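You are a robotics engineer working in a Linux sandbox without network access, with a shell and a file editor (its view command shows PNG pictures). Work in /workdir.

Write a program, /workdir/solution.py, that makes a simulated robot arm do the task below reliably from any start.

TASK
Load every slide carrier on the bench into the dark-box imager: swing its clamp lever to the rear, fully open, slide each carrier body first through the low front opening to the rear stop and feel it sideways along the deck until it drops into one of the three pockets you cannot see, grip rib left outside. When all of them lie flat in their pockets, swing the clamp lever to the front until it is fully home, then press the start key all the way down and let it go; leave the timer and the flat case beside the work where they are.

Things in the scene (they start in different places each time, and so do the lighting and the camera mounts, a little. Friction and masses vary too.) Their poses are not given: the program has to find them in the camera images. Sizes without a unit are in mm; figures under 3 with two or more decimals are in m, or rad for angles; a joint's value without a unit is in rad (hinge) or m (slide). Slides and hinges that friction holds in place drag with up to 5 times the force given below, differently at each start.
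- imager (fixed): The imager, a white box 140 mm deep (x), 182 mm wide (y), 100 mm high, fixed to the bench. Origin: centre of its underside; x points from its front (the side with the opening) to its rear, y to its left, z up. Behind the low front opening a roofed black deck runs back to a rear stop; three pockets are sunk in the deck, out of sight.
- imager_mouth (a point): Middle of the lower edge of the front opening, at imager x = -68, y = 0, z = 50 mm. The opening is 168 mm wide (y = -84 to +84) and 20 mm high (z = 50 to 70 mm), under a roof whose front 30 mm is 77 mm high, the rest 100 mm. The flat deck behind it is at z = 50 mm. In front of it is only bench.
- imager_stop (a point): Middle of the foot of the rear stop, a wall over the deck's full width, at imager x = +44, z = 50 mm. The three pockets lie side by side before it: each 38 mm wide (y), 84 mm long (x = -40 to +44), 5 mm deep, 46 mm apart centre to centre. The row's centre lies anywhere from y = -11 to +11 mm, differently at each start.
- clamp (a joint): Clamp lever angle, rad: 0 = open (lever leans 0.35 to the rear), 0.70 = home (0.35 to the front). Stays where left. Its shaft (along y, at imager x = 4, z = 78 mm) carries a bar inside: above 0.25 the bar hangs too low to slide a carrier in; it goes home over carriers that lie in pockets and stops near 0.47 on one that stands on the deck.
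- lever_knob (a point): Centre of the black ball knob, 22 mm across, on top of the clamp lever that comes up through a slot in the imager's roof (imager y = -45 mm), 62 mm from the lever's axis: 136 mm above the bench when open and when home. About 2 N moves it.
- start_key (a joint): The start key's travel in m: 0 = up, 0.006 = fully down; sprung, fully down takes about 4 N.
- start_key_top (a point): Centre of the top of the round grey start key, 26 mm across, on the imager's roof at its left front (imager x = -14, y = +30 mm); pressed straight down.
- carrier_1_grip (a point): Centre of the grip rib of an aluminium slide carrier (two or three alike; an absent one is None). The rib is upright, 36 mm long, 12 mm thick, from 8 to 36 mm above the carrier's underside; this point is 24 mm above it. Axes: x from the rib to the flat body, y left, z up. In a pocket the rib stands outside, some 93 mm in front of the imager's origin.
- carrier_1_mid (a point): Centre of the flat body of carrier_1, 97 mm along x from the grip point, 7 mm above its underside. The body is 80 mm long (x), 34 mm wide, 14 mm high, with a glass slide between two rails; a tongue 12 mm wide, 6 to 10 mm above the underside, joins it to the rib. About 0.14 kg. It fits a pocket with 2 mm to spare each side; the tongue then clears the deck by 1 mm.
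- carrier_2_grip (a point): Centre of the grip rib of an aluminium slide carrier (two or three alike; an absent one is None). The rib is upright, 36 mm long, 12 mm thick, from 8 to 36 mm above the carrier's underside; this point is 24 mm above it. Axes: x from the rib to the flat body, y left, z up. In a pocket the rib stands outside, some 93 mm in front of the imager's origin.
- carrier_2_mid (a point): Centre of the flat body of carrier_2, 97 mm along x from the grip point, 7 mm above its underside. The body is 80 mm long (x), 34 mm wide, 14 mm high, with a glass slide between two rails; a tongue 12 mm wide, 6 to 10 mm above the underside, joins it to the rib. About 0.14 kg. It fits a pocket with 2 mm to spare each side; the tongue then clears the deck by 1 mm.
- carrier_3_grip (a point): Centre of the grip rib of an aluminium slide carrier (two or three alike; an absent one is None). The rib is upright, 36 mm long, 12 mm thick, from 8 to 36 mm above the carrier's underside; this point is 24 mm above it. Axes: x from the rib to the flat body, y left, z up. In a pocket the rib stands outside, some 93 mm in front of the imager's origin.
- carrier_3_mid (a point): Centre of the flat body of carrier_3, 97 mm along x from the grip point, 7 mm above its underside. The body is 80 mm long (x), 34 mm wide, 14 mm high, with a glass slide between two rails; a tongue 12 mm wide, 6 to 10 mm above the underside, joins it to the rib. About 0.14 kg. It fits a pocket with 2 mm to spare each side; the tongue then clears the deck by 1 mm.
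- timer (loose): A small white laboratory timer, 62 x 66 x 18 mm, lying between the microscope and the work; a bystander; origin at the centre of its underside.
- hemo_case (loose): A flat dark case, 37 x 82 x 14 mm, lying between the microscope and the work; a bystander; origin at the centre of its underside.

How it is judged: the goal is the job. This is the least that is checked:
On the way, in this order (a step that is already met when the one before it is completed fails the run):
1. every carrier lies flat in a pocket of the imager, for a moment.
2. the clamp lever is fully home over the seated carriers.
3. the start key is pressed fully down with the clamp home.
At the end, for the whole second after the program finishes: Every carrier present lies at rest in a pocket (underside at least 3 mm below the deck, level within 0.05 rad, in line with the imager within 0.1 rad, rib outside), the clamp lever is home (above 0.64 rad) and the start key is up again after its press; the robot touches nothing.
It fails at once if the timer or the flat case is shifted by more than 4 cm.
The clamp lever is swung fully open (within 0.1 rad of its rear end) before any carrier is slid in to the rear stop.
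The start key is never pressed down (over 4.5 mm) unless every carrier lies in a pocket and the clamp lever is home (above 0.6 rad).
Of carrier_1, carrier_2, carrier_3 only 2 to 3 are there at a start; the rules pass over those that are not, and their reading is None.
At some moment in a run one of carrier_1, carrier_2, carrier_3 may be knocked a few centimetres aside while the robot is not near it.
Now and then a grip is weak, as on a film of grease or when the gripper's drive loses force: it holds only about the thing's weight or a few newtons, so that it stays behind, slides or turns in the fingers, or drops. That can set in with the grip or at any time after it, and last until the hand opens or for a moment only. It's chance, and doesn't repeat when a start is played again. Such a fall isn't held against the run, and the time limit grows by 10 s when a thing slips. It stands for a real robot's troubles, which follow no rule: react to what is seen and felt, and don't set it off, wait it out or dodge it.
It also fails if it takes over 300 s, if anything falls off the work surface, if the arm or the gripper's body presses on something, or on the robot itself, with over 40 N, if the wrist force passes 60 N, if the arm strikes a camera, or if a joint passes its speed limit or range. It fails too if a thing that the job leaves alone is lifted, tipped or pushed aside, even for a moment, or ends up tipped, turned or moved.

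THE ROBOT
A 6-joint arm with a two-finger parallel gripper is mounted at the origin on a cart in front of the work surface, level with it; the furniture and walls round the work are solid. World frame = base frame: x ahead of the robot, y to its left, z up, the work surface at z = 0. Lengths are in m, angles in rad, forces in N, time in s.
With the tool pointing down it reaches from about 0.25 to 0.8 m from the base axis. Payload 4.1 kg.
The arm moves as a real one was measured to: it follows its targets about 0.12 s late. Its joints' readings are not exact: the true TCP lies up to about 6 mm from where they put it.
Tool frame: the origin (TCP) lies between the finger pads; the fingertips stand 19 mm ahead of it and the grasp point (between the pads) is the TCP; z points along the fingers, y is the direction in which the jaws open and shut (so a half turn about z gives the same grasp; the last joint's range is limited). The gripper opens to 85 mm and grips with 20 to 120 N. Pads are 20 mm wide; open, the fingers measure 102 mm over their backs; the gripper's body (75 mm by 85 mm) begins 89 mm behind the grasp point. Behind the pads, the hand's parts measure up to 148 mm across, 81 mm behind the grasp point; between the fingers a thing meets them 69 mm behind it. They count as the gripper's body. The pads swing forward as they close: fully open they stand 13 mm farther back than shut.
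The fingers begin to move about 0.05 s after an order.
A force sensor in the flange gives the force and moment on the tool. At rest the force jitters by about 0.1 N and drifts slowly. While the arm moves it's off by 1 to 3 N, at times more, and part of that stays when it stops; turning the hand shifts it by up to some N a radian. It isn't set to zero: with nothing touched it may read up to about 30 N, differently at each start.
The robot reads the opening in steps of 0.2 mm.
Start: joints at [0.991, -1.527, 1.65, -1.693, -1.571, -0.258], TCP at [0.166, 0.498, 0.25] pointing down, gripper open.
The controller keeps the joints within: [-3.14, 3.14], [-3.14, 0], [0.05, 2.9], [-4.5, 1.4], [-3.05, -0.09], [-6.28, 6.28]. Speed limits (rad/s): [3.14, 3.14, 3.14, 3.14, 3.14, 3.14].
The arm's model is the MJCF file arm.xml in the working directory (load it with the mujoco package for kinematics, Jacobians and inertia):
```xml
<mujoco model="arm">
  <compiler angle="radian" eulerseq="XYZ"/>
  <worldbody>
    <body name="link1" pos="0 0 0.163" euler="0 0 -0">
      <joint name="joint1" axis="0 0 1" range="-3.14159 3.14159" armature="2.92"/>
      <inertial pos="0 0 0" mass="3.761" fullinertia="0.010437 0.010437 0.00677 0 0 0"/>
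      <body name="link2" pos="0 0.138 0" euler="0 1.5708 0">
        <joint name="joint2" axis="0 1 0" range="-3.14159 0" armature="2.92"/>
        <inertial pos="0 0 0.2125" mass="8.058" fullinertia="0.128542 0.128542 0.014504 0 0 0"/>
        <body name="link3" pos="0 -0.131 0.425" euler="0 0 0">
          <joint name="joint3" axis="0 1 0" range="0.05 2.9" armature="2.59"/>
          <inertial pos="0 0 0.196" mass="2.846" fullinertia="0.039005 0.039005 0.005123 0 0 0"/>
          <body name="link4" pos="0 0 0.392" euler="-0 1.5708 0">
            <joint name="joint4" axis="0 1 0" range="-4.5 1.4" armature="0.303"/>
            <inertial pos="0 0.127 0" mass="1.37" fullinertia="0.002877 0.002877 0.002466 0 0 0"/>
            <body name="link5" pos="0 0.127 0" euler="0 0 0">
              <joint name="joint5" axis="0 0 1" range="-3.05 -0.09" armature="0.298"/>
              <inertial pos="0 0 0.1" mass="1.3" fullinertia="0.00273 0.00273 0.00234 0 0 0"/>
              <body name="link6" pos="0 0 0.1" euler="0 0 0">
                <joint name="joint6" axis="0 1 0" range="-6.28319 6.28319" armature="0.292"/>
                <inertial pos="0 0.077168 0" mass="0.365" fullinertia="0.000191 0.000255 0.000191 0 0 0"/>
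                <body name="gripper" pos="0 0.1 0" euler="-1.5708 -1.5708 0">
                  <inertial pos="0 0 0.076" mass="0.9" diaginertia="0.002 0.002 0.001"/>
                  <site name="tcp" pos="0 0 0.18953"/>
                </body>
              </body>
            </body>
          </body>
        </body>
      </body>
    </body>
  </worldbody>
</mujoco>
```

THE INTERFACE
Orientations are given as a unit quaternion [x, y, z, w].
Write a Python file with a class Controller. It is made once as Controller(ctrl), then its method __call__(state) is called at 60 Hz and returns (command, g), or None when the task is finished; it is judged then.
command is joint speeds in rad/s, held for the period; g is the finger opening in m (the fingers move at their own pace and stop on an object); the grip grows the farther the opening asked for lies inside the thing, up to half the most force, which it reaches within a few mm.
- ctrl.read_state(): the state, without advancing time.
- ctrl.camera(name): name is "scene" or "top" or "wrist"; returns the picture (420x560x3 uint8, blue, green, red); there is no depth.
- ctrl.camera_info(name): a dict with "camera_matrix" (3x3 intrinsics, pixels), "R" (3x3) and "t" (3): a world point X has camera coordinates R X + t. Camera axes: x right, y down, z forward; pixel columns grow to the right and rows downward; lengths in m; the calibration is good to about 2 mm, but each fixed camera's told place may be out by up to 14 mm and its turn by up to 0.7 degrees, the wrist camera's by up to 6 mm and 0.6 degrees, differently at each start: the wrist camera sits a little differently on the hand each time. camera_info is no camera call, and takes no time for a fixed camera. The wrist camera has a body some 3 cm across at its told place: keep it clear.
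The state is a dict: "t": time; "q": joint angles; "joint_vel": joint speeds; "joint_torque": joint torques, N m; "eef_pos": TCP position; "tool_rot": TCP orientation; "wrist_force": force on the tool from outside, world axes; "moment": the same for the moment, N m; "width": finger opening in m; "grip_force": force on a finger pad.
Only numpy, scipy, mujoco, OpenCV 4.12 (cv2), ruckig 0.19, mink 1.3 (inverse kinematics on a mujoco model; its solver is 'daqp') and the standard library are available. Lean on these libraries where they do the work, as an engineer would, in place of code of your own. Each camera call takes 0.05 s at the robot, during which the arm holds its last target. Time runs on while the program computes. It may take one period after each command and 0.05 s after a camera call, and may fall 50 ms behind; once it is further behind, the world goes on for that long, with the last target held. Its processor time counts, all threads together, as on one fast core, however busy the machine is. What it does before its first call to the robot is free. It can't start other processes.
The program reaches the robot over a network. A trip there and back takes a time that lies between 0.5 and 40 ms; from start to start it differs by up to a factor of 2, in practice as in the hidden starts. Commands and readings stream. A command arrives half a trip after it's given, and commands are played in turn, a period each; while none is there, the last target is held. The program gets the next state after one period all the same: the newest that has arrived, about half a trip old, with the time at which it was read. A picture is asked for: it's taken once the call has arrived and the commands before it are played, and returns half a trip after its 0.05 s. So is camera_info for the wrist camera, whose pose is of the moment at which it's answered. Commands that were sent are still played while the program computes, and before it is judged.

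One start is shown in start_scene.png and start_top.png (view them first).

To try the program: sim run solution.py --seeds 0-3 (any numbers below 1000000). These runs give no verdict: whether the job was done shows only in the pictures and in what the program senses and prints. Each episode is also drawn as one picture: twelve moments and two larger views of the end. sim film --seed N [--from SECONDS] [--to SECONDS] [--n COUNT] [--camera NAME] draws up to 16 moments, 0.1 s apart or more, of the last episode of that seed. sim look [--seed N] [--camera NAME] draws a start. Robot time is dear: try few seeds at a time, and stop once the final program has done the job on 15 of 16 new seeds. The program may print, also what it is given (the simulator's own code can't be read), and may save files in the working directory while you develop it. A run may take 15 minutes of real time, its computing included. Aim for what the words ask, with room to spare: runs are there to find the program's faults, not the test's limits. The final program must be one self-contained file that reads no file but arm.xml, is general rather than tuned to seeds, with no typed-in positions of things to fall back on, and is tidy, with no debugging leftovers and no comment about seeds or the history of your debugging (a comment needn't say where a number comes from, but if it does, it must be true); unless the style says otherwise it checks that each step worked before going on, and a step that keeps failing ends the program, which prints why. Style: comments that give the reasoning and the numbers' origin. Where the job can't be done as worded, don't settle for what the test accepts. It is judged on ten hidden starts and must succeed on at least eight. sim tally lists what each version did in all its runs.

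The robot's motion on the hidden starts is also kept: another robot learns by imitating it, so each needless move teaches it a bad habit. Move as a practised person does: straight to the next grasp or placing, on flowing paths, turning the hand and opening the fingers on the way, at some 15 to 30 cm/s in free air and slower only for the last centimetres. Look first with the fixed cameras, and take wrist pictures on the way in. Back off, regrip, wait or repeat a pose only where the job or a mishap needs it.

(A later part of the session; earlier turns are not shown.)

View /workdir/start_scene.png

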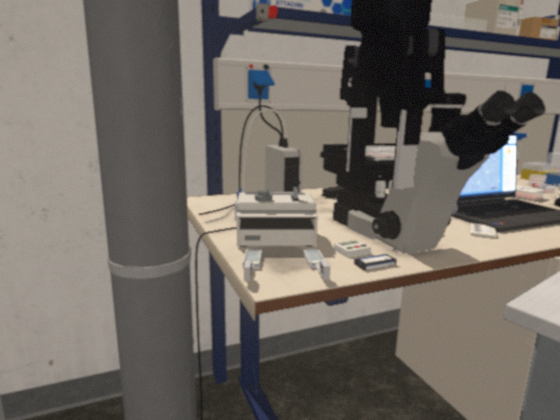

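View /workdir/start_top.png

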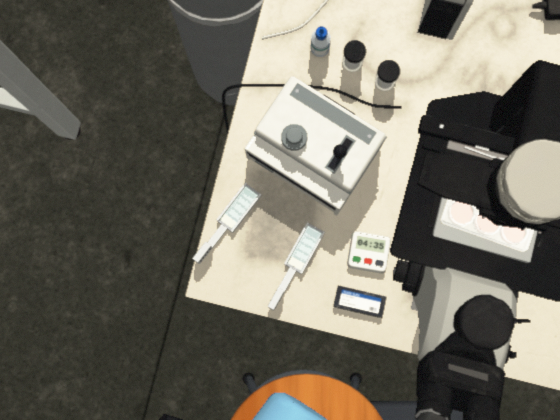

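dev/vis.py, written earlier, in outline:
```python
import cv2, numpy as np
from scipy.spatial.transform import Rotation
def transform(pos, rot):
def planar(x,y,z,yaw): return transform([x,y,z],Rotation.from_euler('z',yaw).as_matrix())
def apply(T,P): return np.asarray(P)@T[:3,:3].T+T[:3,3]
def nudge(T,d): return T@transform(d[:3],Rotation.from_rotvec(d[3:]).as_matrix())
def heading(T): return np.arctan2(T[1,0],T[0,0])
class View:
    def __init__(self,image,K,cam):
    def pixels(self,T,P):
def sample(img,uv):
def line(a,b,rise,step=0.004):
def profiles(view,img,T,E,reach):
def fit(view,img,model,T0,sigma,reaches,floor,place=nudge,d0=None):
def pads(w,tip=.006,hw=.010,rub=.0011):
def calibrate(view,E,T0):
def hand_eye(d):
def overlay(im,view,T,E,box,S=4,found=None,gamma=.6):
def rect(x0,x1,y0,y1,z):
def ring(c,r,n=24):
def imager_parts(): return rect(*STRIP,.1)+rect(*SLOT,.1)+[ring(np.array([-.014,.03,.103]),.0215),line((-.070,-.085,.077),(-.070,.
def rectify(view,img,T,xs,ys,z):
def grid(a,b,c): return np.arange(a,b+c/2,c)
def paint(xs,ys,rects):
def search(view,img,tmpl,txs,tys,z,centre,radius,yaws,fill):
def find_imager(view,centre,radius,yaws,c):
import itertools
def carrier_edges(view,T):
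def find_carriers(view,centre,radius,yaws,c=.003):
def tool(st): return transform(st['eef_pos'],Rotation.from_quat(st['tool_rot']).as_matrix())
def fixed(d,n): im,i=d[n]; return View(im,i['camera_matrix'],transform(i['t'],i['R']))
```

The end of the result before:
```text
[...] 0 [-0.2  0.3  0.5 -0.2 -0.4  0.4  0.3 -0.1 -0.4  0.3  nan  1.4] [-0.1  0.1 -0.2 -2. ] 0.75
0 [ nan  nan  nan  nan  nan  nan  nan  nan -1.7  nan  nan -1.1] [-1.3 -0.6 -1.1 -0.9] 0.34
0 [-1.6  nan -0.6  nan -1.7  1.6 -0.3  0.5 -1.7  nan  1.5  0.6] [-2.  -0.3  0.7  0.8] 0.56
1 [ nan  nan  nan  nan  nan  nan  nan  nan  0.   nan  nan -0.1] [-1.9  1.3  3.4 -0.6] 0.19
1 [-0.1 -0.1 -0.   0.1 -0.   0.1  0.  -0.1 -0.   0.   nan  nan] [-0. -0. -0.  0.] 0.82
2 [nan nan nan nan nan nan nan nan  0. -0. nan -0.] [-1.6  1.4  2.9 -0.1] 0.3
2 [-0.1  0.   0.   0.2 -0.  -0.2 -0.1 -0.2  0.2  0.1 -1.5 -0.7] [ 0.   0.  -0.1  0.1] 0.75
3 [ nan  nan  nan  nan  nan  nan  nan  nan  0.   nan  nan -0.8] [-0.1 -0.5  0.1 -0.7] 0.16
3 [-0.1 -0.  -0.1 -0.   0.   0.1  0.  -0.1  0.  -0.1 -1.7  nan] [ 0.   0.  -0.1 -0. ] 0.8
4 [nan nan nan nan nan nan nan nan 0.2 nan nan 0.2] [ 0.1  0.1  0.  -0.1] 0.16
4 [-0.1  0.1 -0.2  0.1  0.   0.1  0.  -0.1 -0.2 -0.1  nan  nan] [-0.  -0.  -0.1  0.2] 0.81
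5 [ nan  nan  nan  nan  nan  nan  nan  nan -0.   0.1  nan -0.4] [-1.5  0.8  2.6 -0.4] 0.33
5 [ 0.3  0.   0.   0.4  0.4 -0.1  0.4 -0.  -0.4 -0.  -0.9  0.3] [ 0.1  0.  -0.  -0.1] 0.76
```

```bash
cd /workdir; cat > dev/t12.py <<'E'
import sys;sys.path.insert(0,'dev')
from vis import *
import pickle,glob
np.set_printoptions(precision=1,suppress=True,linewidth=170)
E=np.concatenate(imager_parts())
for f in sorted(glob.glob('data/ey_*')):
    P=pickle.load(open(f,'rb'))[0]; d=P[0]; im,i=d['wrist']; K=i['camera_matrix']
    H=calibrate(View(im,K,np.eye(4)),pads(.0854),hand_eye(d))[0]; v=View(P[1]['wrist'][0],K,H@inv(tool(P[1]['st'])))
    U=find_imager(v,(.65,.275,0),.04,grid(-.65,-.5,.03),.002)[0][1]; U=fit(v,v.grey,E,U,[.01,.01,.005,1e-4,1e-4,.03],(6,3,2),.04)[0]
    a,b=P[2]['st'],P[2]['st2']; v=View(P[2]['wrist'][0],K,H@inv(tool(b)))
    W=find_imager(v,U[:3,3],.03,[heading(U)],.002)[0][1]; W=fit(v,v.grey,E,W,[.01,.01,.005,1e-4,1e-4,.03],(6,3,2),.04)[0]
    mv=b['eef_pos']-a['eef_pos']; e=W[:3,3]-U[:3,3]; dt=b['t']-a['t']
    print(round(dt,3),mv*1e3,e*1e3,'picture is earlier than state after by',round(e@mv/(mv@mv)*dt,4))
E
python dev/t12.py
```

```text
0.083 [-13.3  11.6  -3.5] [-10.4   8.5  -4. ] picture is earlier than state after by 0.0646
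0.067 [-10.8   9.4  -2.9] [-9.   7.2 -3.6] picture is earlier than state after by 0.055
0.067 [-10.8   9.4  -2.9] [-9.5  7.7 -1.2] picture is earlier than state after by 0.0559
0.083 [-13.3  11.6  -3.6] [-10.9   9.2  -0.9] picture is earlier than state after by 0.0655
0.067 [-10.8   9.4  -2.9] [-10.3   8.3  -2. ] picture is earlier than state after by 0.0609
```

```bash
cd /workdir; cat > solution.py <<'E'
"""Load the slide carriers into the dark-box imager, clamp them and press start.

The top camera finds the imager and the carriers; the wrist camera, calibrated on the
finger pads, corrects them on the way in. What cannot be seen (the lever's ends, the rear
stop, the pockets, the key's travel) is felt with the force sensor.

The job is one generator that yields once per control period, so that it reads top to
bottom and the arm keeps moving while pictures are worked on.

Units are m, rad, N and s. A "frame" is a 4x4 transform; a hand "pose" is
(x, y, z, yaw, lean) in the world. Sizes are the task's unless said to be measured.
"""
import itertools
from collections import deque

import cv2
import mink
import mujoco
import numpy as np
from numpy.linalg import inv, norm
from ruckig import InputParameter, Ruckig, Trajectory
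from scipy.spatial.transform import Rotation

cv2.setNumThreads(1)
DT = 1 / 60

# ---- The imager, in its own frame ----
MOUTH_X, MOUTH_HALF_WIDTH, DECK_Z, ROOF_Z = -0.068, 0.084, 0.050, 0.100
STOP_X = 0.044
POCKET_PITCH, POCKET_DEPTH, POCKET_PLAY, ROW_RANGE = 0.046, 0.005, 0.002, 0.011
LEVER_AXIS, LEVER_LENGTH, LEVER_HOME = np.array([0.004, -0.045, 0.078]), 0.062, 0.70
KNOB_RADIUS = 0.011
KEY_TOP = np.array([-0.014, 0.030, 0.118])    # the height is measured, by touch
KEY_TRAVEL = 0.006
# Dark marks on the roof as (x0, x1, y0, y1), measured in wrist pictures.
STRIP = (0.041, 0.065, -0.075, 0.075)
SLOT = (-0.028, 0.036, -0.0547, -0.0358)
COLLAR = (-0.033, 0.005, 0.011, 0.049)        # a square for the ring round the key

# ---- A carrier, in a frame on its underside below the middle of the rib ----
NOSE_X, BODY_X, BODY_HALF_WIDTH, RIB_HALF_LENGTH = 0.137, 0.097, 0.017, 0.018
SEATED_X = STOP_X - NOSE_X                    # its imager x with the nose at the stop
# Body, tongue and rib by opposite corners, trimmed to the rounded outline seen in pictures.
CARRIER_BOXES = np.array([[(0.057, -0.0168, 0.001), (0.1368, 0.0168, 0.012)],
                          [(0.018, -0.0058, 0.0065), (0.057, 0.0058, 0.0095)],
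                          [(-0.0178, -0.0058, 0.009), (0.0178, 0.0058, 0.0345)]])

# ---- How the hand works ----
# Upright, the hand puts the forearm into the microscope. Leaning back 1 rad it was probed
# to be clear by some 30 mm at the right-hand pocket, and the camera looks at the mouth.
LEAN = 1.0
# At the lever, which is nearer still, the hand also turns, to swing the wrist to the left.
LEVER_YAW = -0.75
# TCP on the carrier: the leaning pads then end 8 mm above the bench, and 9 mm short of
# the imager when the nose is at the stop.
GRASP = np.array([-0.006, 0.0, 0.027])
# 9 mm to spare on each side of a rib, and the fingers still fit between seated neighbours.
OPEN = 0.030
CARRY_Z = DECK_Z + 0.003                      # centres the 14 mm body in the 20 mm mouth
FAST, NEAR = 0.28, 0.12                       # speed in free air, and close to things
TRIES = 5


class Mishap(Exception):
    """A step went wrong in a way that another try may mend."""


class Failure(Exception):
    """The job cannot go on."""


# ======================================= Geometry =======================================

def frame(position, rotation):
    T = np.eye(4)
    T[:3, :3], T[:3, 3] = rotation, position
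    return T


def flat_frame(x, y, z=0.0, yaw=0.0):
    c, s = np.cos(yaw), np.sin(yaw)
    return frame((x, y, z), [[c, -s, 0], [s, c, 0], [0, 0, 1]])


def nudged(T, step):
    """T moved along and turned about its own axes by a 6-vector."""
    return T @ frame(step[:3], Rotation.from_rotvec(step[3:]).as_matrix())


def apply(T, points):
    return np.asarray(points) @ T[:3, :3].T + T[:3, 3]


def heading(T):
    return np.arctan2(T[1, 0], T[0, 0])


def hand_rotation(yaw, lean):
    """Fingers down and tipped by `lean` towards `yaw`; the jaws open horizontally."""
    return Rotation.from_euler("ZY", [yaw, -lean]).as_matrix() @ np.diag([1.0, -1.0, -1.0])


def tool_frame(state):
    return frame(state["eef_pos"], Rotation.from_quat(state["tool_rot"]).as_matrix())


def grid(low, high, step):
    return np.arange(low, high + step / 2, step)


def box_corners(low, high):
    return np.array(list(itertools.product(*zip(low, high))))


def body_centre(carrier):
    return apply(carrier, (BODY_X, 0, 0))


def finish(steps):
    """Run a generator through at once and give its result."""
    try:
        while True:
            next(steps)
    except StopIteration as end:
        return end.value


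# ======================================== Vision ========================================

class View:
    """A picture with its camera, reduced to the channels that the detectors use."""

    def __init__(self, image, intrinsics, camera):
        self.intrinsics, self.camera = np.asarray(intrinsics), camera
        # The added 8 grey levels keep ratios of dark, noisy pixels bounded.
        blue, green, red = cv2.split(cv2.GaussianBlur(image.astype(np.float32), (0, 0), 0.8) + 8)
        self.grey = (blue + green + red) / 3
        # Aluminium is as bright as the cream bench but bluer, in light and in shadow.
        # Dark pixels have no usable colour and count as bench.
        tint = cv2.log(blue / cv2.sqrt(green * red))
        lit = self.grey > 0.33 * np.percentile(self.grey[::4, ::4], 90)
        self.bench_tint, high = np.percentile(tint[::4, ::4][lit[::4, ::4]], [20, 97])
        self.tint = np.where(lit, np.clip(tint, self.bench_tint - 0.05, high),
                             self.bench_tint).astype(np.float32)

    def pixels(self, T, points):
        rays = apply(self.camera @ T, points) @ self.intrinsics.T
        return rays[..., :2] / rays[..., 2:]

    def hide(self, T, corners):
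        """Mark a convex thing in the foreground as unknown in the tint channel."""
        hull = cv2.convexHull(self.pixels(T, corners).round().astype(np.int32))
        cv2.fillConvexPoly(self.tint, hull, np.nan)


def sample(channel, pixels):
    return cv2.remap(channel, pixels.astype(np.float32), None, cv2.INTER_LINEAR,
                     borderMode=cv2.BORDER_CONSTANT, borderValue=np.nan)


def edge(start, end, rise, spacing=0.004):
    """Samples of a model edge: rows of (point, direction, side on which the channel is higher)."""
    start, span = np.array(start, float), np.subtract(end, start)
    count = max(3, int(norm(span) / spacing))
    points = start + (np.arange(count)[:, None] + 0.5) / count * span
    return np.stack(np.broadcast_arrays(points, span / norm(span), np.divide(rise, norm(rise))), 1)


def project_edges(view, T, edges):
    """Pixel, unit tangent and unit normal (towards the higher side) of each edge sample."""
    at = view.pixels(T, edges[:, 0])
    along, rise = (view.pixels(T, edges[:, 0] + 1e-3 * edges[:, k]) - at for k in (1, 2))
    along /= norm(along, axis=1, keepdims=True)
    normal = along[:, ::-1] * [1, -1]
    return at, along, normal * np.sign((normal * rise).sum(1, keepdims=True))


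def fit_edges(view, channel, model, guess, sigma, reaches):
    """Move a frame until its model's edges lie on the picture's.

    `model(T)` gives the edge samples, `sigma` the doubt in the guess (3 shifts, 3 turns),
    `reaches` how many pixels to look across the edges in each round.
    Returns the frame and the share of the visible samples that fit within 1.5 pixels.
    """
    sigma, moved = np.array(sigma), np.zeros(6)         # moved: in sigmas
    for reach in reaches:
        T = nudged(guess, moved * sigma)
        edges = model(T)
        at, along, normal = project_edges(view, T, edges)
        across = grid(-reach - 1, reach + 1, 0.5)
        line = at[:, None] + across[:, None] * normal[:, None]
        profile = np.mean([sample(channel, line + k * along[:, None]) for k in (-1.5, 0, 1.5)], 0)
        visible = np.isfinite(profile).all(1)
        if channel is view.grey:
            profile /= 3 * profile.mean(1, keepdims=True)   # relative, on the tint's scale
        rise, across = np.nan_to_num(profile[:, 4:] - profile[:, :-4]), across[2:-2]
        # The steepest rise, nearer ones preferred, placed between samples by a parabola.
        peak = np.argmax(rise * np.exp(-0.35 * (across / reach) ** 2), 1).clip(1, len(across) - 2)
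        before, top, after = (rise[np.arange(len(peak)), peak + k] for k in (-1, 0, 1))
        found = visible & (top > 0.015) & (top >= before) & (top >= after)
        curve = np.minimum(before - 2 * top + after, -1e-9)
        offset = np.where(found, across[peak] + 0.25 * (before - after) / curve, 0)
        jacobian = np.stack([
            ((view.pixels(nudged(guess, (moved + 1e-3 * axis) * sigma), edges[:, 0]) - at)
             * normal).sum(1) / 1e-3 for axis in np.eye(6)], 1)
        # Reweighted least squares, tightening so that shadows and clutter drop out.
        step = np.zeros(6)
        for scale in reach * np.array([0.6, 0.6, 0.3, 0.3, 0.3]):
            weight = found / (1 + ((offset - jacobian @ step) / scale) ** 2) ** 2
            step = np.linalg.solve(jacobian.T @ (weight[:, None] * jacobian) + np.eye(6),
                                   jacobian.T @ (weight * offset) - moved)
        moved += step
        yield
    fitting = found & (abs(offset - jacobian @ step) < 1.5)
    return nudged(guess, moved * sigma), fitting.sum() / max(visible.sum(), len(edges) / 3)


def best_shift(view, channel, edges, candidates, cap):
    """The frame among `candidates` whose edges best separate low from high in the channel."""
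    at, _, normal = project_edges(view, candidates[len(candidates) // 2], edges)
    at = np.array([view.pixels(T, edges[:, 0]) for T in candidates])
    rise = sample(channel, at + 2.5 * normal) - sample(channel, at - 2.5 * normal)
    return candidates[np.argmax(np.nan_to_num(rise).clip(-cap, cap).sum(1))]


class Template:
    """Rectangles on a horizontal plane, to be found by correlation in a rectified picture."""

    def __init__(self, extent, rectangles, height, cell):
        self.height, self.cell = height, cell
        self.xs, self.ys = grid(*extent[:2], cell), grid(*extent[2:], cell)

        def cover(centres, low, high):
            inside = np.minimum(centres + cell / 2, high) - np.maximum(centres - cell / 2, low)
            return inside.clip(0) / cell

        self.image = sum(value * np.outer(cover(self.xs, x0, x1), cover(self.ys, y0, y1))
                         for (x0, x1, y0, y1), value in rectangles).astype(np.float32)

    def search(self, view, channel, blank, centre, radius, yaws):
        """(correlation, frame) of the best matches near `centre`, best first."""
        n, matches = int(radius / self.cell), []
        x, y = np.meshgrid(*(axis[0] + self.cell * np.arange(-n, len(axis) + n)
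                             for axis in (self.xs, self.ys)), indexing="ij")
        plane = np.stack([x, y, np.full_like(x, self.height)], -1)
        for yaw in yaws:
            T = flat_frame(*centre, yaw)
            rectified = np.nan_to_num(sample(channel, view.pixels(T, plane)), nan=blank)
            scores = cv2.matchTemplate(rectified, self.image, cv2.TM_CCOEFF_NORMED)
            for _ in range(4):
                _, score, _, (col, row) = cv2.minMaxLoc(scores)
                matches.append((score, T @ flat_frame((row - n) * self.cell, (col - n) * self.cell)))
                cv2.circle(scores, (col, row), int(0.025 / self.cell), -1, -1)
            yield
        return sorted(matches, key=lambda match: -match[0])


def imager_edges():
    """The dark marks on the roof and the black band of the mouth (its limits are measured)."""
    z, edges = ROOF_Z + 0.0005, []
    for x0, x1, y0, y1 in (STRIP, SLOT):
        edges += [edge((x0, y0, z), (x0, y1, z), (-1, 0, 0)), edge((x1, y0, z), (x1, y1, z), (1, 0, 0)),
                  edge((x0, y0, z), (x1, y0, z), (0, -1, 0)), edge((x0, y1, z), (x1, y1, z), (0, 1, 0))]
    edges += [edge((MOUTH_X, -0.08, 0.0735), (MOUTH_X, 0.08, 0.0735), (1, 0, 1)),
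              edge((MOUTH_X, -0.08, 0.0454), (MOUTH_X, 0.08, 0.0454), (0, 0, -1))]
    return np.concatenate(edges)


def find_imager(view, centre, radius, yaws, cell):
    """The imager's frame, searched for round `centre`."""
    template = Template((-0.034, 0.068, -0.084, 0.084), [(STRIP, -1), (SLOT, -2), (COLLAR, -1)],
                        ROOF_Z, cell)
    matches = yield from template.search(view, view.grey, view.grey.mean(), centre, radius, yaws)
    score, guess = matches[0]
    edges = imager_edges()
    # It stands upright; its height is left a little free to take up the arm's own error.
    imager, share = yield from fit_edges(view, view.grey, lambda T: edges, guess,
                                         (0.01, 0.01, 0.002, 1e-5, 1e-5, 0.04), (5, 3, 2))
    # In sample pictures the imager correlated above 0.75 and all else up to 0.61.
    if score < 0.65 or share < 0.35:
        raise Mishap(f"the imager is not to be seen (match {score:.2f}, edges {share:.2f})")
    return imager


def carrier_outline(view, carrier):
    """Edge samples of a carrier's silhouette: each box's outline where no other box covers it."""
    boxes = [box_corners(*box) for box in CARRIER_BOXES]
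    drawn = [view.pixels(carrier, box).astype(np.float32) for box in boxes]
    orders = [cv2.convexHull(corners, returnPoints=False)[:, 0] for corners in drawn]
    hulls = [corners[order] for corners, order in zip(drawn, orders)]
    outline = []
    for k, (box, order) in enumerate(zip(boxes, orders)):
        for start, end in zip(box[order], box[np.roll(order, 1)]):
            samples = edge(start, end, box.mean(0) - (start + end) / 2, 0.003)
            for row, pixel in zip(samples, view.pixels(carrier, samples[:, 0])):
                if all(cv2.pointPolygonTest(hull, tuple(pixel), True) < -1.5
                       for other, hull in enumerate(hulls) if other != k):
                    outline.append(row)
    return np.array(outline)


CARRIER_TEMPLATE = Template((0.022, 0.145, -0.024, 0.024),
                            [((0.057, NOSE_X, -BODY_HALF_WIDTH, BODY_HALF_WIDTH), 1),
                             ((0.0, 0.057, -0.006, 0.006), 1)], 0.008, 0.003)


def find_carriers(view, centre, radius, yaws, most=3):
    """Frames of the carriers that lie on the bench with their ribs near `centre`."""
    matches = yield from CARRIER_TEMPLATE.search(view, view.tint, view.bench_tint,
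                                                 centre, radius, yaws)
    tried, carriers = [], []
    for score, guess in matches:
        if score < 0.55 or len(carriers) == most or len(tried) == 6:
            break
        if any(norm(body_centre(guess) - body_centre(T)) < 0.028 for T in tried):
            continue
        tried.append(guess)
        carrier, share = yield from fit_edges(view, view.tint, lambda T: carrier_outline(view, T),
                                              guess, (0.005, 0.005, 1e-5, 1e-5, 1e-5, 0.05), (5, 3, 2))
        # In sample pictures carriers fitted on over 0.6 of the outline, clutter on under 0.4.
        if share > 0.5 and all(norm(body_centre(carrier) - body_centre(T)) > 0.02 for T in carriers):
            carriers.append(carrier)
    return carriers


def find_carrier_in_mouth(view, imager, guess):
    """The frame of a carrier of which only the near end sticks out, or None."""
    def outside(T):
        outline = carrier_outline(view, T)
        return outline[apply(inv(imager) @ T, outline[:, 0])[:, 0] < MOUTH_X - 0.003]

    candidates = [guess @ flat_frame(x, y) for x in grid(-0.027, 0.012, 0.0015)
                  for y in grid(-0.009, 0.009, 0.0015)]
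    guess = best_shift(view, view.tint, outside(guess), candidates, 0.04)
    yield
    carrier, share = yield from fit_edges(view, view.tint, outside, guess,
                                          (0.004, 0.003, 0.003, 1e-5, 0.01, 0.02), (5, 3, 2))
    return carrier if share > 0.4 else None


def calibrate_wrist(image, intrinsics, told_mount, opening):
    """The tool frame as the wrist camera really sees it, from the fully open black pads.

    The told mount may be 6 mm out, three times a pocket's play.
    """
    tip, half, rubber = 0.006, 0.010, 0.0011    # the rubber's thickness is measured
    edges = []
    for side in (1, -1):
        y, back = side * opening / 2, side * (opening / 2 + rubber)
        edges += [edge((half, back, tip - 0.002), (half, back, tip - 0.055), (0, side, 0), 0.002),
                  edge((half - 0.001, y, tip), (0.001 - half, y, tip), (0, 0, 1), 0.001),
                  edge((-half, y, tip - 0.002), (-half, y, tip - 0.035), (-1, 0, 0), 0.002)]
    edges = np.concatenate(edges)
    view = View(image, intrinsics, np.eye(4))
    shifts = grid(-0.009, 0.009, 0.001)
    guess = best_shift(view, np.log(view.grey), edges,
                       [flat_frame(x, y) @ told_mount for x in shifts for y in shifts], 0.3)
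    # Fit in a frame at the camera, so that the turns allowed are the mount's own.
    edges = np.concatenate([apply(guess, edges[:, :1]), edges[:, 1:] @ guess[:3, :3].T], 1)
    correction, share = yield from fit_edges(view, view.grey, lambda T: edges, np.eye(4),
                                             [0.003] * 3 + [0.005] * 3, (6, 4, 2, 2))
    if share < 0.5:
        raise Failure("the wrist camera does not see the finger pads")
    return correction @ guess


def slid_in_hand(before, after, carrier):
    """How many pixels the held carrier's body moved between two wrist views.

    `carrier` is its frame in `before`. Fine detail is compared, as shadows move over it.
    """
    top = before.pixels(carrier, box_corners((0.060, -0.015, 0.012), (0.134, 0.015, 0.012)))
    (left, up), (right, down), reach = top.min(0).astype(int), top.max(0).astype(int), 20
    detail = [np.log(view.grey / cv2.GaussianBlur(view.grey, (0, 0), 3)).clip(-0.1, 0.1)
              for view in (before, after)]
    scores = cv2.matchTemplate(detail[1][up - reach:down + reach, left - reach:right + reach],
                               detail[0][up:down, left:right], cv2.TM_CCOEFF_NORMED)
    _, _, _, best = cv2.minMaxLoc(scores)
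    return norm(np.subtract(best, reach))


# ======================================== Motion ========================================

class Stroke:
    """A jerk-limited run from rest to rest along `path`, a pose for each fraction 0 to 1."""

    def __init__(self, path, speed):
        self.path, self.last = path, path(0.0)
        span = path(1.0) - self.last
        # A turn counts as 0.15 m per rad: under 2 rad/s at full speed, the joints' limit is 3.14.
        self.length = self.left = max(norm(span[:3]), 0.15 * norm(span[3:]), 1e-6)
        task = InputParameter(1)
        task.target_position, task.max_velocity = [self.length], [speed]
        task.max_acceleration, task.max_jerk = [0.9], [7.0]
        self.profile, self.time = Trajectory(1), 0.0
        Ruckig(1).calculate(task, self.profile)

    @property
    def done(self):
        return self.time >= self.profile.duration

    def advance(self):
        """The change of pose in the next period."""
        self.time = min(self.time + DT, self.profile.duration)
        covered = self.profile.at_time(self.time)[0][0]
        self.left = self.length - covered
        previous, self.last = self.last, self.path(covered / self.length)
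        return self.last - previous


class Arm:
    """Turns strokes into joint speeds. Strokes add up, so overlapping ones round the corner."""

    def __init__(self):
        model = mujoco.MjModel.from_xml_path("arm.xml")
        self.joints = mink.Configuration(model)
        self.task = mink.FrameTask("tcp", "site", position_cost=1.0, orientation_cost=0.5)
        self.limits = [mink.ConfigurationLimit(model),
                       mink.VelocityLimit(model, {model.joint(k).name: 2.7 for k in range(6)})]
        self.state = self.pose = self.goal = self.opening = None
        self.strokes = []
        self.wrenches, self.zero = deque(maxlen=6), np.zeros(6)

    def sense(self, state):
        tool = tool_frame(state)
        if self.state is None:
            self.joints.update(state["q"])
            self.pose = np.r_[state["eef_pos"], heading(tool), 0.0]
            self.goal, self.opening = self.pose.copy(), state["width"]
        self.state = state
        # In tool axes the sensor's offset and the hand's weight do not change with yaw.
        self.wrenches.append(np.r_[state["wrist_force"] @ tool[:3, :3], state["moment"] @ tool[:3, :3]])

    def command(self):
        for stroke in self.strokes:
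            self.pose += stroke.advance()
        self.strokes = [stroke for stroke in self.strokes if not stroke.done]
        self.task.set_target(mink.SE3.from_matrix(frame(self.pose[:3], hand_rotation(*self.pose[3:]))))
        speeds = mink.solve_ik(self.joints, [self.task], DT, "daqp", damping=1e-6, limits=self.limits)
        self.joints.integrate_inplace(speeds, DT)
        return speeds, self.opening

    def tare(self):
        self.zero = np.mean(self.wrenches, 0)

    def wrench(self, periods=2):
        return np.mean(list(self.wrenches)[-periods:], 0) - self.zero

    def force(self):
        """The force on the hand since the last tare, in world axes."""
        return hand_rotation(*self.pose[3:]) @ self.wrench()[:3]

    def load(self, periods=2):
        """The moment that bends the fingers down, in N m.

        It shows weight and support far more cleanly than the force does: a hanging carrier
        was measured at about +0.5, against some 0.05 of noise.
        """
        return -self.wrench(periods)[4]

    def start(self, goal, speed):
        origin, span = self.goal, goal - self.goal
        return self.start_path(lambda fraction: origin + fraction * span, speed)

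    def start_path(self, path, speed):
        stroke = Stroke(path, speed)
        self.goal = self.goal + path(1.0) - path(0.0)
        self.strokes.append(stroke)
        return stroke

    def follow(self, stroke, blend=0.0, until=None):
        """Wait until only `blend` of a stroke is left. Halts, and gives True, once `until()`."""
        while not stroke.done and stroke.left > blend:
            yield
            if until and until():
                self.halt()
                return True
        return False

    def move(self, goal, speed, blend=0.0, until=None):
        return (yield from self.follow(self.start(goal, speed), blend, until))

    def drift(self, velocity):
        """Move for one period at a world velocity, for steering by force."""
        self.pose[:3] += velocity * DT
        self.goal[:3] += velocity * DT

    def halt(self):
        """Stop where the arm is. The target runs 0.12 s ahead of it, so it is taken back."""
        self.strokes = []
        self.pose[:3] = self.state["eef_pos"]
        self.goal = self.pose.copy()

    def wait(self, seconds, until=None):
        for _ in range(round(seconds / DT)):
            yield
            if until and until():
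                return True
        return False


# ======================================== The job ========================================

class Controller:
    def __init__(self, ctrl):
        self.ctrl, self.arm = ctrl, Arm()
        self.job = self.run()
        self.background = iter(())      # picture work that goes on beside the job
        self.intrinsics = self.mount = self.imager = None
        self.waiting = []               # frames of the carriers on the bench
        self.seated = {}                # pocket (1 left, 0, -1 right) -> imager y of its carrier
        self.row = None                 # imager y of the middle pocket, once one is felt
        self.hanging = 0.0              # Arm.load() of the held carrier when nothing touches it

    def __call__(self, state):
        self.arm.sense(state)
        try:
            next(self.job)
        except StopIteration:
            return None
        except Failure as failure:
            print(f"Stopped at {state['t']:.1f} s: {failure}")
            return None
        next(self.background, None)
        return self.arm.command()

    def run(self):
        yield from self.survey()
        yield from self.retry("open the clamp", self.open_clamp)
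        yield from self.load_all()
        yield from self.retry("close the clamp", self.close_clamp)
        yield from self.retry("press the start key", self.press_key)
        print(f"Done: {len(self.seated)} carriers seated, clamp home, start key pressed.")

    def retry(self, what, step):
        for _ in range(TRIES):
            try:
                return (yield from step())
            except Mishap as mishap:
                self.note(f"{what}: {mishap}")
        raise Failure(f"could not {what} in {TRIES} tries")

    def note(self, text):
        print(f"{self.arm.state['t']:.1f} s: {text}")

    # ---- Places and readings relative to the imager ----

    def pose_at(self, point, yaw=0.0):
        return np.r_[apply(self.imager, point), heading(self.imager) + yaw, LEAN]

    def holding_at(self, x, y, z):
        """The hand pose that puts the held carrier, in line with the imager, at (x, y, z)."""
        return self.pose_at(GRASP + (x, y, z))

    def grasp_pose(self, carrier, above=0.0):
        pitch = np.arcsin(carrier[2, 0])
        yaw = heading(self.imager) + heading(inv(self.imager) @ carrier)
        return np.r_[apply(carrier, GRASP) + (0, 0, above), yaw, LEAN + pitch]

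    def shifted(self, x=0.0, y=0.0, z=0.0):
        """The pose at the end of the strokes under way, moved along the imager's axes."""
        return self.arm.goal + np.r_[self.imager[:3, :3] @ (x, y, z), 0, 0]

    def local(self, point):
        return apply(inv(self.imager), point)

    def held(self):
        """Where the held carrier is, if it has not slipped."""
        return self.local(self.arm.state["eef_pos"]) - GRASP

    def force(self):
        return self.arm.force() @ self.imager[:3, :3]

    # ---- Looking ----

    def look(self):
        """A wrist view; the arm may be moving."""
        before = self.arm.state
        image = self.ctrl.camera("wrist")
        after = self.ctrl.read_state()
        # Measured in motion: the picture is 0.06 s older than the state that follows it.
        fraction = np.clip(1 - 0.06 / max(after["t"] - before["t"], DT), 0, 1)
        tool = mink.SE3.from_matrix(tool_frame(before)).interpolate(
            mink.SE3.from_matrix(tool_frame(after)), fraction).as_matrix()
        view = View(image, self.intrinsics, self.mount @ inv(tool))
        for side in (1, -1):            # the grey fingers have the carriers' tint
            inner = side * after["width"] / 2
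            view.hide(tool, box_corners((-0.011, inner, -0.05), (0.011, inner + side * 0.009, 0.020)))
        return view

    def search_bench(self, view):
        """All carriers in front of the imager, however a knock or a fall has turned them."""
        return (yield from find_carriers(view, apply(self.imager, (-0.24, -0.01, 0)), 0.16,
                                         heading(self.imager) + grid(-0.96, 0.96, 0.08)))

    def survey(self):
        """Find things from the start pose, then fly to the imager and look again on the way."""
        arm = self.arm
        info = self.ctrl.camera_info("top")
        top = View(self.ctrl.camera("top"), info["camera_matrix"], frame(info["t"], info["R"]))
        info = self.ctrl.camera_info("wrist")
        self.intrinsics = info["camera_matrix"]
        pads = (self.ctrl.camera("wrist"), self.intrinsics,
                frame(info["t"], info["R"]) @ tool_frame(arm.state), arm.state["width"])
        try:
            # All of the bench in the picture's middle, with the mouth anywhere on the near side.
            eye = inv(top.camera)
            middle = eye[:3, 3] - eye[:3, 2] * eye[2, 3] / eye[2, 2]
            rough = finish(find_imager(top, middle, 0.3, grid(-1.6, 1.6, 0.08), 0.005))
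        except Mishap as mishap:
            raise Failure(mishap) from None
        self.imager = rough

        # The top camera may be 30 mm out, so stay above the knob until the wrist has looked.
        arm.opening = 0.0
        flight = arm.start(self.pose_at((-0.17, 0.05, 0.20), LEVER_YAW), FAST)
        self.mount = yield from calibrate_wrist(*pads)
        carriers = yield from self.search_bench(top)
        yield from arm.follow(flight, blend=0.02)
        approach = arm.start(self.pose_at((-0.10, 0.01, 0.18), LEVER_YAW), NEAR)
        yield from arm.follow(approach, blend=0.035)    # by now the hand has stopped turning
        yield from self.retry("see the imager from the wrist", self.refine_imager)
        # The top camera's error is the same for the carriers as for the imager.
        self.waiting = [self.imager @ flat_frame(*T[:2, 3], 0.0, heading(T))
                        for T in (inv(rough) @ carrier for carrier in carriers)]

    def refine_imager(self):
        self.imager = yield from find_imager(self.look(), self.imager[:3, 3], 0.045,
                                             [heading(self.imager)], 0.002)

    def look_over_bench(self):
        """Stand back and list the carriers on the bench afresh."""
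        self.background = iter(())
        yield from self.arm.move(self.shifted(z=0.03), NEAR, blend=0.01)
        yield from self.arm.move(self.pose_at((-0.31, -0.01, 0.12)), FAST)
        yield from self.arm.wait(0.2)
        self.waiting = yield from self.search_bench(self.look())

    def update_waiting(self, view, taken):
        """Follow the other carriers, so that the hand goes straight to one that was knocked."""
        seen = yield from self.search_bench(view)
        seen = [T for T in seen if norm(body_centre(T) - body_centre(taken)) > 0.02]
        unseen = list(self.waiting)
        for T in seen:
            if unseen:
                unseen.pop(int(np.argmin([norm(body_centre(T) - body_centre(U)) for U in unseen])))
        self.waiting = seen + unseen

    # ---- The clamp lever and the key ----

    def lever_pose(self, angle, push):
        """The shut fingers against the knob, to push it to the rear (push = 1) or front (-1)."""
        rotation = hand_rotation(LEVER_YAW, LEAN)
        rearward, along = -rotation[:, 1], rotation[:, 2]
        tilt = LEVER_HOME / 2 - angle
        knob = LEVER_AXIS + LEVER_LENGTH * np.array([np.sin(tilt), 0, np.cos(tilt)])
        # A finger is 8 mm thick and touches 8 mm from its tip, which clears the lever's stem.
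        point = knob - push * (KNOB_RADIUS + 0.008) * rearward - 0.011 * along
        # The ball turns with the lever; rising with its surface spares the drag of sliding.
        point[2] += push * KNOB_RADIUS * rearward[0] * tilt
        return self.pose_at(point, LEVER_YAW)

    def along_fingers(self, pose, distance):
        return pose + np.r_[distance * hand_rotation(*pose[3:])[:, 2], 0, 0]

    def swing_lever(self, start, end, speed):
        """Push the lever along its arc until it stops. Gives how far short of `end` that was.

        The lever is pushed, not held, so that the fingers cannot strain it sideways.
        """
        arm, push = self.arm, np.sign(start - end)
        # 0.12 rad is 7 mm at the knob, twice what the imager's estimate may be out by.
        first, slow, last = start + push * 0.12, end + push * 0.10, end - push * 0.16

        def arc(a, b):
            return lambda fraction: self.lever_pose(a + fraction * (b - a), push)

        def stopped():
            return -push * self.force()[0] > 16     # the lever drags with up to 10 N

        arm.opening = 0.0
        yield from arm.move(self.along_fingers(self.lever_pose(first, push), -0.04), FAST, blend=0.025)
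        yield from arm.move(self.lever_pose(first, push), NEAR, blend=0.002)
        arm.tare()
        hit = yield from arm.follow(arm.start_path(arc(first, slow), speed), 0.0005, stopped)
        hit = hit or (yield from arm.follow(arm.start_path(arc(slow, last), 0.012), until=stopped))
        short = push * (self.local(self.lever_pose(end, push)[:3]) - self.local(arm.pose[:3]))[0]
        yield from arm.move(self.shifted(x=-push * 0.008), NEAR, blend=0.005)
        if not hit:
            yield from self.withdraw_from_lever()
            yield from self.refine_imager()
            raise Mishap("the fingers did not meet the lever's end")
        return short / LEVER_LENGTH

    def withdraw_from_lever(self):
        yield from self.arm.move(self.along_fingers(self.arm.goal, -0.04), FAST, blend=0.025)

    def open_clamp(self):
        short = yield from self.swing_lever(LEVER_HOME, 0.0, 0.05)
        yield from self.withdraw_from_lever()
        if short > 0.08:
            raise Mishap(f"the lever stuck {short:.2f} rad before its rear end")

    def close_clamp(self):
        yield from self.arm.move(self.shifted(x=-0.01, z=0.07), FAST, blend=0.035)
        # Slower than opening: on a carrier that stands on the deck it stops early and hard.
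        short = yield from self.swing_lever(0.0, LEVER_HOME, 0.03)
        if short > 0.11:                # halfway to the 0.23 rad of such a carrier
            yield from self.withdraw_from_lever()
            yield from self.retry("open the clamp", self.open_clamp)
            yield from self.reseat_all()
            raise Mishap(f"the lever stopped {short:.2f} rad before home; carriers seated again")

    def press_key(self):
        arm = self.arm
        # The leaning fingers press with the rear corner of their tips.
        corner = hand_rotation(LEVER_YAW, LEAN) @ (-0.010, 0, 0.019)

        def at_height(z):
            return self.pose_at(KEY_TOP + (0, 0, z) - corner, LEVER_YAW)

        yield from arm.move(at_height(0.018), NEAR, blend=0.01)
        yield from arm.move(at_height(0.003), 0.06, blend=0.001)
        arm.tare()
        # The spring takes 4 N, so 10 N is the key's own stop.
        hit = yield from arm.move(at_height(-KEY_TRAVEL - 0.006), 0.015, until=lambda: self.force()[2] > 10)
        depth = at_height(0.0)[2] - arm.pose[2]
        yield from arm.wait(0.1)
        yield from arm.move(at_height(0.04), NEAR)
        yield from arm.wait(0.15)
        if not hit or depth < KEY_TRAVEL / 2:
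            yield from self.refine_imager()
            raise Mishap(f"the key's stop was not felt where it should be ({depth * 1000:.0f} mm down)")

    # ---- The carriers ----

    def load_all(self):
        """Load from left to right, so that no carrier is carried over another."""
        for _ in range(TRIES):
            while self.waiting and len(self.seated) < 3:
                yield from self.retry("load a carrier", self.load_next)
            if len(self.seated) >= 2:
                return
            yield from self.look_over_bench()
        raise Failure(f"only {len(self.seated)} of at least 2 carriers could be found")

    def load_next(self):
        if not self.waiting:
            yield from self.look_over_bench()
            if not self.waiting:
                raise Mishap("the carrier is nowhere on the bench")
        self.waiting.sort(key=lambda T: self.local(body_centre(T))[1])
        carrier = yield from self.reach_for(self.waiting.pop())
        yield from self.grip(carrier)
        gripped = self.look()
        pocket = self.choose_pocket(self.local(body_centre(carrier))[1])
        lane, way = self.choose_lane(pocket, self.local(carrier[:3, 3])[1])
        try:
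            yield from self.carry_to_mouth(carrier, gripped, lane)
        except Mishap:
            yield from self.set_down(carrier)
            raise
        try:
            yield from self.slide_in(lane)
            yield from self.feel_for_pocket(pocket, way)
        except Mishap as mishap:
            self.note(f"{mishap}; taking a new grip")
            yield from self.push_in_loosely()
            yield from self.retry("seat the carrier", lambda: self.reseat(pocket))

    def choose_pocket(self, y):
        """The nearest free pocket that leaves one on its right for each carrier to come."""
        free = [pocket for pocket in (-1, 0, 1) if pocket not in self.seated]
        return min(free[min(len(self.waiting), len(free) - 1):],
                   key=lambda pocket: abs(pocket * POCKET_PITCH + (self.row or 0.0) - y))

    def pocket_span(self, pocket):
        """The pocket's likely imager y, and how far to the side of that the feeling starts."""
        if self.row is None:
            # With the pocket's own play this leaves 3 mm for the imager's estimate.
            return pocket * POCKET_PITCH, ROW_RANGE + 0.001
        return pocket * POCKET_PITCH + self.row, POCKET_PLAY + 0.003

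    def choose_lane(self, pocket, y):
        """The imager y at which to go in, and the way (+1 or -1) to feel from there."""
        centre, span = self.pocket_span(pocket)

        def merit(way):
            lane = centre - way * span
            room = min([MOUTH_HALF_WIDTH - BODY_HALF_WIDTH - abs(lane)]
                       + [abs(lane - other) - 2 * BODY_HALF_WIDTH for other in self.seated.values()])
            return min(room, 0.008), -abs(lane - y)     # room first, then the shorter way

        way = max((1, -1), key=merit)
        return centre - way * span, way

    def reach_for(self, carrier):
        """Come down towards a carrier, looking on the way. Gives its frame as seen."""
        arm = self.arm
        if self.held()[2] < DECK_Z + 0.01 and self.held()[0] > SEATED_X - 0.02:
            # The fingers still straddle a seated rib: draw them off it first.
            yield from arm.move(self.shifted(x=-0.045, z=0.012), FAST, blend=0.025)
        arm.opening = OPEN
        for _ in range(3):
            yield from arm.move(self.grasp_pose(carrier, above=0.06), FAST, blend=0.012)
            # 35 mm above the grasp the fingertips are still 7 mm clear of any rib.
            yield from arm.follow(arm.start(self.grasp_pose(carrier, above=0.035), 0.07), blend=0.014)
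            view = self.look()
            seen = yield from find_carriers(view, carrier[:3, 3], 0.015, [heading(carrier)], most=1)
            if not seen:
                self.note("the carrier has moved")
                seen = yield from self.search_bench(view)
                seen = [T for T in seen if all(norm(body_centre(T) - body_centre(other)) > 0.015
                                               for other in self.waiting)]
            if not seen:
                break
            expected = carrier
            carrier = min(seen, key=lambda T: norm(body_centre(T) - body_centre(expected)))
            error = inv(expected) @ carrier
            if abs(error[1, 3]) < 0.007 and abs(error[0, 3]) < 0.015 and abs(heading(error)) < 0.1:
                self.background = self.update_waiting(view, carrier)
                return carrier
        yield from self.look_over_bench()
        raise Mishap("the carrier was not where it had been seen")

    def grip(self, carrier):
        arm = self.arm
        arm.tare()
        blocked = yield from arm.move(self.grasp_pose(carrier), 0.09, until=lambda: self.force()[2] > 10)
        if not blocked:
            arm.opening = 0.0
            yield from arm.wait(0.15)   # the arm settles before the pads reach the rib
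            arm.tare()
            yield from arm.wait(0.5, until=lambda: arm.state["width"] < 0.0125)
            yield from arm.wait(0.05)
        # The pads give: the 12 mm rib was measured to read 8.4 mm under a full grip.
        if blocked or not 0.005 < arm.state["width"] < 0.0135:
            yield from self.let_go()
            yield from arm.move(self.shifted(z=0.035), NEAR)
            raise Mishap("the fingers did not get hold of the rib")

    def let_go(self):
        self.arm.opening = OPEN
        yield from self.arm.wait(0.5, until=lambda: self.arm.state["width"] > 0.018)

    def slipping(self):
        """The carrier has left the fingers, or its nose has sunk and rests on something."""
        return self.arm.state["width"] < 0.004 or self.arm.load(5) < 0.5 * self.hanging

    def carry_to_mouth(self, carrier, gripped, lane):
        """Lift the carrier, check that it has not turned in the fingers, and put its nose in."""
        arm = self.arm
        nose = self.local(apply(carrier, (NOSE_X, 0, 0)))
        # Seated ribs stick out over the bench: pass behind them if one is in the way.
        in_the_way = any(min(nose[1], lane) - 0.028 < y < max(nose[1], lane) + 0.028
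                         for y in self.seated.values())
        clear = SEATED_X - RIB_HALF_LENGTH - 0.01 if in_the_way else MOUTH_X - 0.012
        if nose[0] > clear:
            arm.start(self.shifted(x=clear - nose[0]), NEAR)
            yield from arm.wait(0.15 if in_the_way else 0.0)
        # Sideways only from 35 mm up, over the other ribs.
        yield from arm.move(self.shifted(z=CARRY_Z), 0.18, blend=0.018)
        yield from arm.move(self.holding_at(min(clear, MOUTH_X - 0.022) - NOSE_X, lane, CARRY_Z),
                            0.18, blend=0.004)
        yield from arm.move(self.holding_at(MOUTH_X - 0.009 - NOSE_X, lane, CARRY_Z), 0.06, blend=0.006)
        self.hanging = arm.load(6)
        # At the nose a pixel is about 0.7 mm of height, and the mouth has 3 mm to spare.
        slid = slid_in_hand(gripped, self.look(), carrier)
        if slid > 3 or self.hanging < 0.15:
            arm.halt()
            raise Mishap("the carrier slipped while being lifted")
        free = self.force()
        if (yield from arm.move(self.holding_at(MOUTH_X + 0.012 - NOSE_X, lane, CARRY_Z), 0.04, 0.001,
                                until=lambda: norm(self.force() - free) > 6 or self.slipping())):
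            raise Mishap("the carrier slipped or caught at the mouth")

    def set_down(self, picked):
        """Put a badly held carrier on a free strip of the bench, and look where it lies."""
        arm = self.arm
        if arm.state["width"] > 0.004:
            x, y, _ = self.local(picked[:3, 3])
            others = [self.local(body_centre(T))[1] for T in self.waiting]
            # Between where it came from and the imager's middle the bench is known to be there.
            spots = np.linspace(y, 0.0, 12)
            y = max(spots, key=lambda spot: min([0.05] + [abs(spot - other) for other in others]))
            x = min(x, MOUTH_X - 0.025 - NOSE_X)
            free = self.force()
            yield from arm.move(self.holding_at(x, y, CARRY_Z - 0.005), NEAR, blend=0.006)
            yield from arm.move(self.holding_at(x, y, 0.0), 0.06, until=lambda: (self.force() - free)[2] > 8)
            yield from arm.wait(0.1)
        yield from self.let_go()
        yield from self.look_over_bench()

    def slide_in(self, lane):
        """From the mouth to the rear stop, clear of the deck."""
        arm, free = self.arm, self.force()

        def upset():
            return norm(self.force() - free) > 8 or self.slipping()

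        # The last 6 mm, twice the doubt in the stop's place, are felt at a speed that keeps
        # the force low: the contact was measured at some 12 N per mm.
        if self.held()[0] < SEATED_X - 0.008:
            if (yield from arm.move(self.holding_at(SEATED_X - 0.006, lane, CARRY_Z), NEAR, 0.001, upset)):
                raise Mishap("the carrier slipped or caught on its way in")
        free = self.force()
        yield from arm.move(self.holding_at(SEATED_X + 0.007, lane, CARRY_Z), 0.012,
                            until=lambda: (free - self.force())[0] > 4 or self.slipping())
        if (free - self.force())[0] <= 4:
            raise Mishap("the carrier slipped before the rear stop")

    def feel_for_pocket(self, pocket, way):
        """Press the carrier lightly on the deck and slide it until it drops and meets a wall."""
        arm = self.arm
        centre, span = self.pocket_span(pocket)
        # 2 mm back from the stop is the middle of the pocket's length.
        yield from arm.move(self.shifted(x=-0.002, z=DECK_Z - CARRY_Z), 0.03)
        free, deck, sliding, turned, against_wall = self.force()[1], None, False, False, 0
        for _ in range(round(8 / DT)):
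            _, y, z = self.held()
            # Support is 0 when the carrier hangs free and 1 at about 3 N on the deck.
            support = (self.hanging - arm.load()) / 1.0
            wall = way * (free - self.force()[1])
            if deck is None and support > 0.5:
                deck, sliding = z, True
            dropped = z < DECK_Z - POCKET_DEPTH / 2 or (sliding and z < deck - 0.7 * POCKET_DEPTH)
            against_wall = against_wall + 1 if wall > 4 else 0
            if dropped and against_wall >= 3 and support > 0.5:
                break
            if z < DECK_Z - POCKET_DEPTH - 0.005:
                arm.halt()
                raise Mishap("the fingers slid down the rib")
            if against_wall > 60:
                arm.halt()
                raise Mishap("the carrier jammed without dropping")
            if way * (y - centre) > span + 0.005:
                if turned:
                    arm.halt()
                    raise Mishap("no pocket was felt")
                way, turned = -way, True
            # The deck was measured at 1 unit of support per mm; with the arm's 0.12 s lag
            # 4 mm/s per unit is well damped. In the air, sink faster.
            sink = 0.016 if support < 0.25 else 0.004 * (1 - support)
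            # Slow over the 4 mm in which it can drop, and lean on a wall with 6 N at most.
            slide = (0.014 if support > 0.4 and not dropped else 0.007) * np.clip((6 - wall) / 3, -0.5, 1)
            arm.drift(self.imager[:3, :3] @ (0, way * slide * sliding, -sink))
            yield
        else:
            arm.halt()
            raise Mishap("no pocket was felt in time")
        arm.halt()
        # The wall is the pocket's play past its middle, plus about 1 mm that the arm gives.
        self.seated[pocket] = y - way * 0.001
        self.row = y - way * (POCKET_PLAY + 0.001) - pocket * POCKET_PITCH
        yield from self.let_go()

    # ---- Mending a slip inside the imager ----

    def push_in_loosely(self):
        """Shove a weakly held carrier in until the deck bears it, so that the hand can open."""
        x, y, _ = self.held()
        free = self.force()
        if x < SEATED_X - 0.008 and self.arm.state["width"] > 0.004:
            yield from self.arm.move(self.holding_at(SEATED_X - 0.005, y, DECK_Z + 0.001), 0.05,
                                     until=lambda: (free - self.force())[0] > 8)
            yield from self.arm.wait(0.15)

    def reseat(self, pocket):
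        """Let go of the carrier in the mouth, look at it, grip it anew and seat it."""
        arm = self.arm
        x, y, _ = self.held()
        yield from self.let_go()
        yield from arm.move(self.holding_at(x - 0.025, y, DECK_Z + 0.015), NEAR)
        yield from arm.wait(0.2)
        guess = self.imager @ flat_frame(min(x, SEATED_X), y, DECK_Z - POCKET_DEPTH / 2)
        carrier = yield from find_carrier_in_mouth(self.look(), self.imager, guess)
        if carrier is None:
            yield from arm.move(self.holding_at(x, y, DECK_Z + 0.035), NEAR)
            raise Mishap("its rib is not to be seen in the mouth")
        yield from self.grip(carrier)
        x, y, _ = self.local(carrier[:3, 3])
        lane, way = self.choose_lane(pocket, y)
        free = self.force()
        yield from arm.move(self.holding_at(x - 0.001, y, CARRY_Z), 0.03)
        if (yield from arm.move(self.holding_at(min(x, SEATED_X - 0.004), lane, CARRY_Z), 0.03,
                                until=lambda: norm(self.force() - free) > 12)):
            raise Mishap("the carrier caught while being lined up")
        yield from arm.wait(0.2)
        self.hanging = arm.load(6)
        if self.hanging < 0.15:
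            raise Mishap("the new grip does not lift the carrier")
        yield from self.slide_in(lane)
        yield from self.feel_for_pocket(pocket, way)

    def reseat_all(self):
        for pocket in sorted(self.seated, reverse=True):
            y = self.seated.pop(pocket)
            self.arm.opening = OPEN
            yield from self.arm.move(self.shifted(x=-0.01, z=0.04), NEAR, blend=0.01)
            yield from self.arm.move(self.holding_at(SEATED_X - 0.002, y, DECK_Z + 0.06), NEAR)
            yield from self.arm.wait(0.15)
            yield from self.retry("seat the carrier", lambda: self.reseat(pocket))
E
cat > dev/tail.py <<'E'

# ---- dev harness ----
import pickle, sys, time
_Base=Controller; _ff=fit_edges; _sl=slid_in_hand; DBG=[]
def fit_edges(view,channel,model,guess,sigma,reaches):
    T,q=yield from _ff(view,channel,model,guess,sigma,reaches); DBG.append(round(float(q),2)); return T,q
def slid_in_hand(*a):
    r=_sl(*a); DBG.append('slid %.1f'%r); return r
INJECT=None
class Controller(_Base):
    def __init__(s,ctrl):
        super().__init__(ctrl); s.log=[]; s.pics=[]; s.name='/workdir/data/r_%d.pkl'%int(abs(ctrl.camera_info('top')['t'][0]*1e7)); s.tag=''; s.slow=0; s.inj={}
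        cam=ctrl.camera
        class P:
            def __getattr__(_,n): return getattr(ctrl,n)
            def camera(_,n): s.im=cam(n); return s.im
        s.ctrl=P(); np.set_printoptions(precision=1,suppress=True)
    def look(s):
        v=super().look(); s.pics.append((s.tag,s.im,v.camera,s.arm.state)); return v
    def save(s): pickle.dump(dict(pics=s.pics,log=s.log,I=s.imager,K=s.intrinsics,H=s.mount,seated=s.seated),open(s.name,'wb'))
    def note(s,t): super().note(t); print('   dbg',DBG); DBG.clear(); s.save()
    def swing_lever(s,a,b,v):
        r=yield from super().swing_lever(a,b,v); s.info.append('lever short %.3f'%r); return r
    def slide_in(s,l):
        yield from super().slide_in(l); s.info.append('hang %.2f stop %+.1f'%(s.hanging,(s.held()[0]-SEATED_X)*1e3))
    def feel_for_pocket(s,p,w):
        t=s.arm.state['t']; yield from super().feel_for_pocket(p,w); s.info.append('p%d w%d row %.1f z %.1f (%.1fs)'%(p,w,s.row*1e3,s.held()[2]*1e3,s.arm.state['t']-t)); s.save()
    info=[]
    def __call__(s,st):
        r=super().__call__(st); g=s.job; names=[]
        while g is not None and hasattr(g,'gi_code'): names.append(g.gi_code.co_name); g=g.gi_yieldfrom
        names=[n for n in names if hasattr(_Base,n)]; s.tag=names[-1] if names else ''
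        if r is None:
            s.pics.append(('endtop',s.ctrl.camera('top'),None,st)); s.pics.append(('endscene',s.ctrl.camera('scene'),None,st)); s.save(); print(s.name,'z %.1f'%(s.imager[2,3]*1e3),' | '.join(s.info)); print('dbg',DBG); return None
        if INJECT: r=INJECT(s,st,r)
        s.log.append((st,s.arm.pose.copy(),r[1],s.tag)); return r
E
cat > dev/go.sh <<'E'
#!/bin/bash
cat solution.py dev/tail.py $2 > dev/run.py; sim run dev/run.py --seeds $1
E
chmod +x dev/go.sh; dev/go.sh 0
```

```text
seed 0: ran (36.73 s)
  peaks (forces smoothed over 0.04 s; joint_speed as a share of its limit): {'wrist_N': 23.36, 'joint_speed': 0.86}
  printed:
    17.8 s: the carrier slipped before the rear stop; taking a new grip
       dbg [0.71, 0.91, 0.84, 0.87, 0.57, 0.77, 0.72, 0.7, 0.65, 0.08, 0.1, 'slid 1.0', 0.69, 0.68, 0.26, 0.23, 0.22, 'slid 1.0']
    26.3 s: the carrier has moved
       dbg [0.47, 0.23]
    28.8 s: load a carrier: the carrier was not where it had been seen
       dbg [0.18, 0.22, 0.11]
    30.4 s: load a carrier: the carrier is nowhere on the bench
       dbg [0.2, 0.13]
    32.1 s: load a carrier: the carrier is nowhere on the bench
       dbg [0.22, 0.08]
    33.7 s: load a carrier: the carrier is nowhere on the bench
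       dbg [0.2, 0.11]
    35.3 s: load a carrier: the carrier is nowhere on the bench
       dbg [0.27, 0.14]
    Stopped at 35.3 s: could not load a carrier in 5 tries
    /workdir/data/r_3409250.pkl z 0.0 lever short -0.059 | hang 0.45 stop +0.6 | p1 w-1 row 9.5 z 44.8 (1.3s) | hang 0.17 stop +1.9 | p0 w1 row 9.7 z 41.3 (3.9s)
    dbg []
seed 0 drawn, picture: /workdir/pics/film_24_0.png
1 run
```

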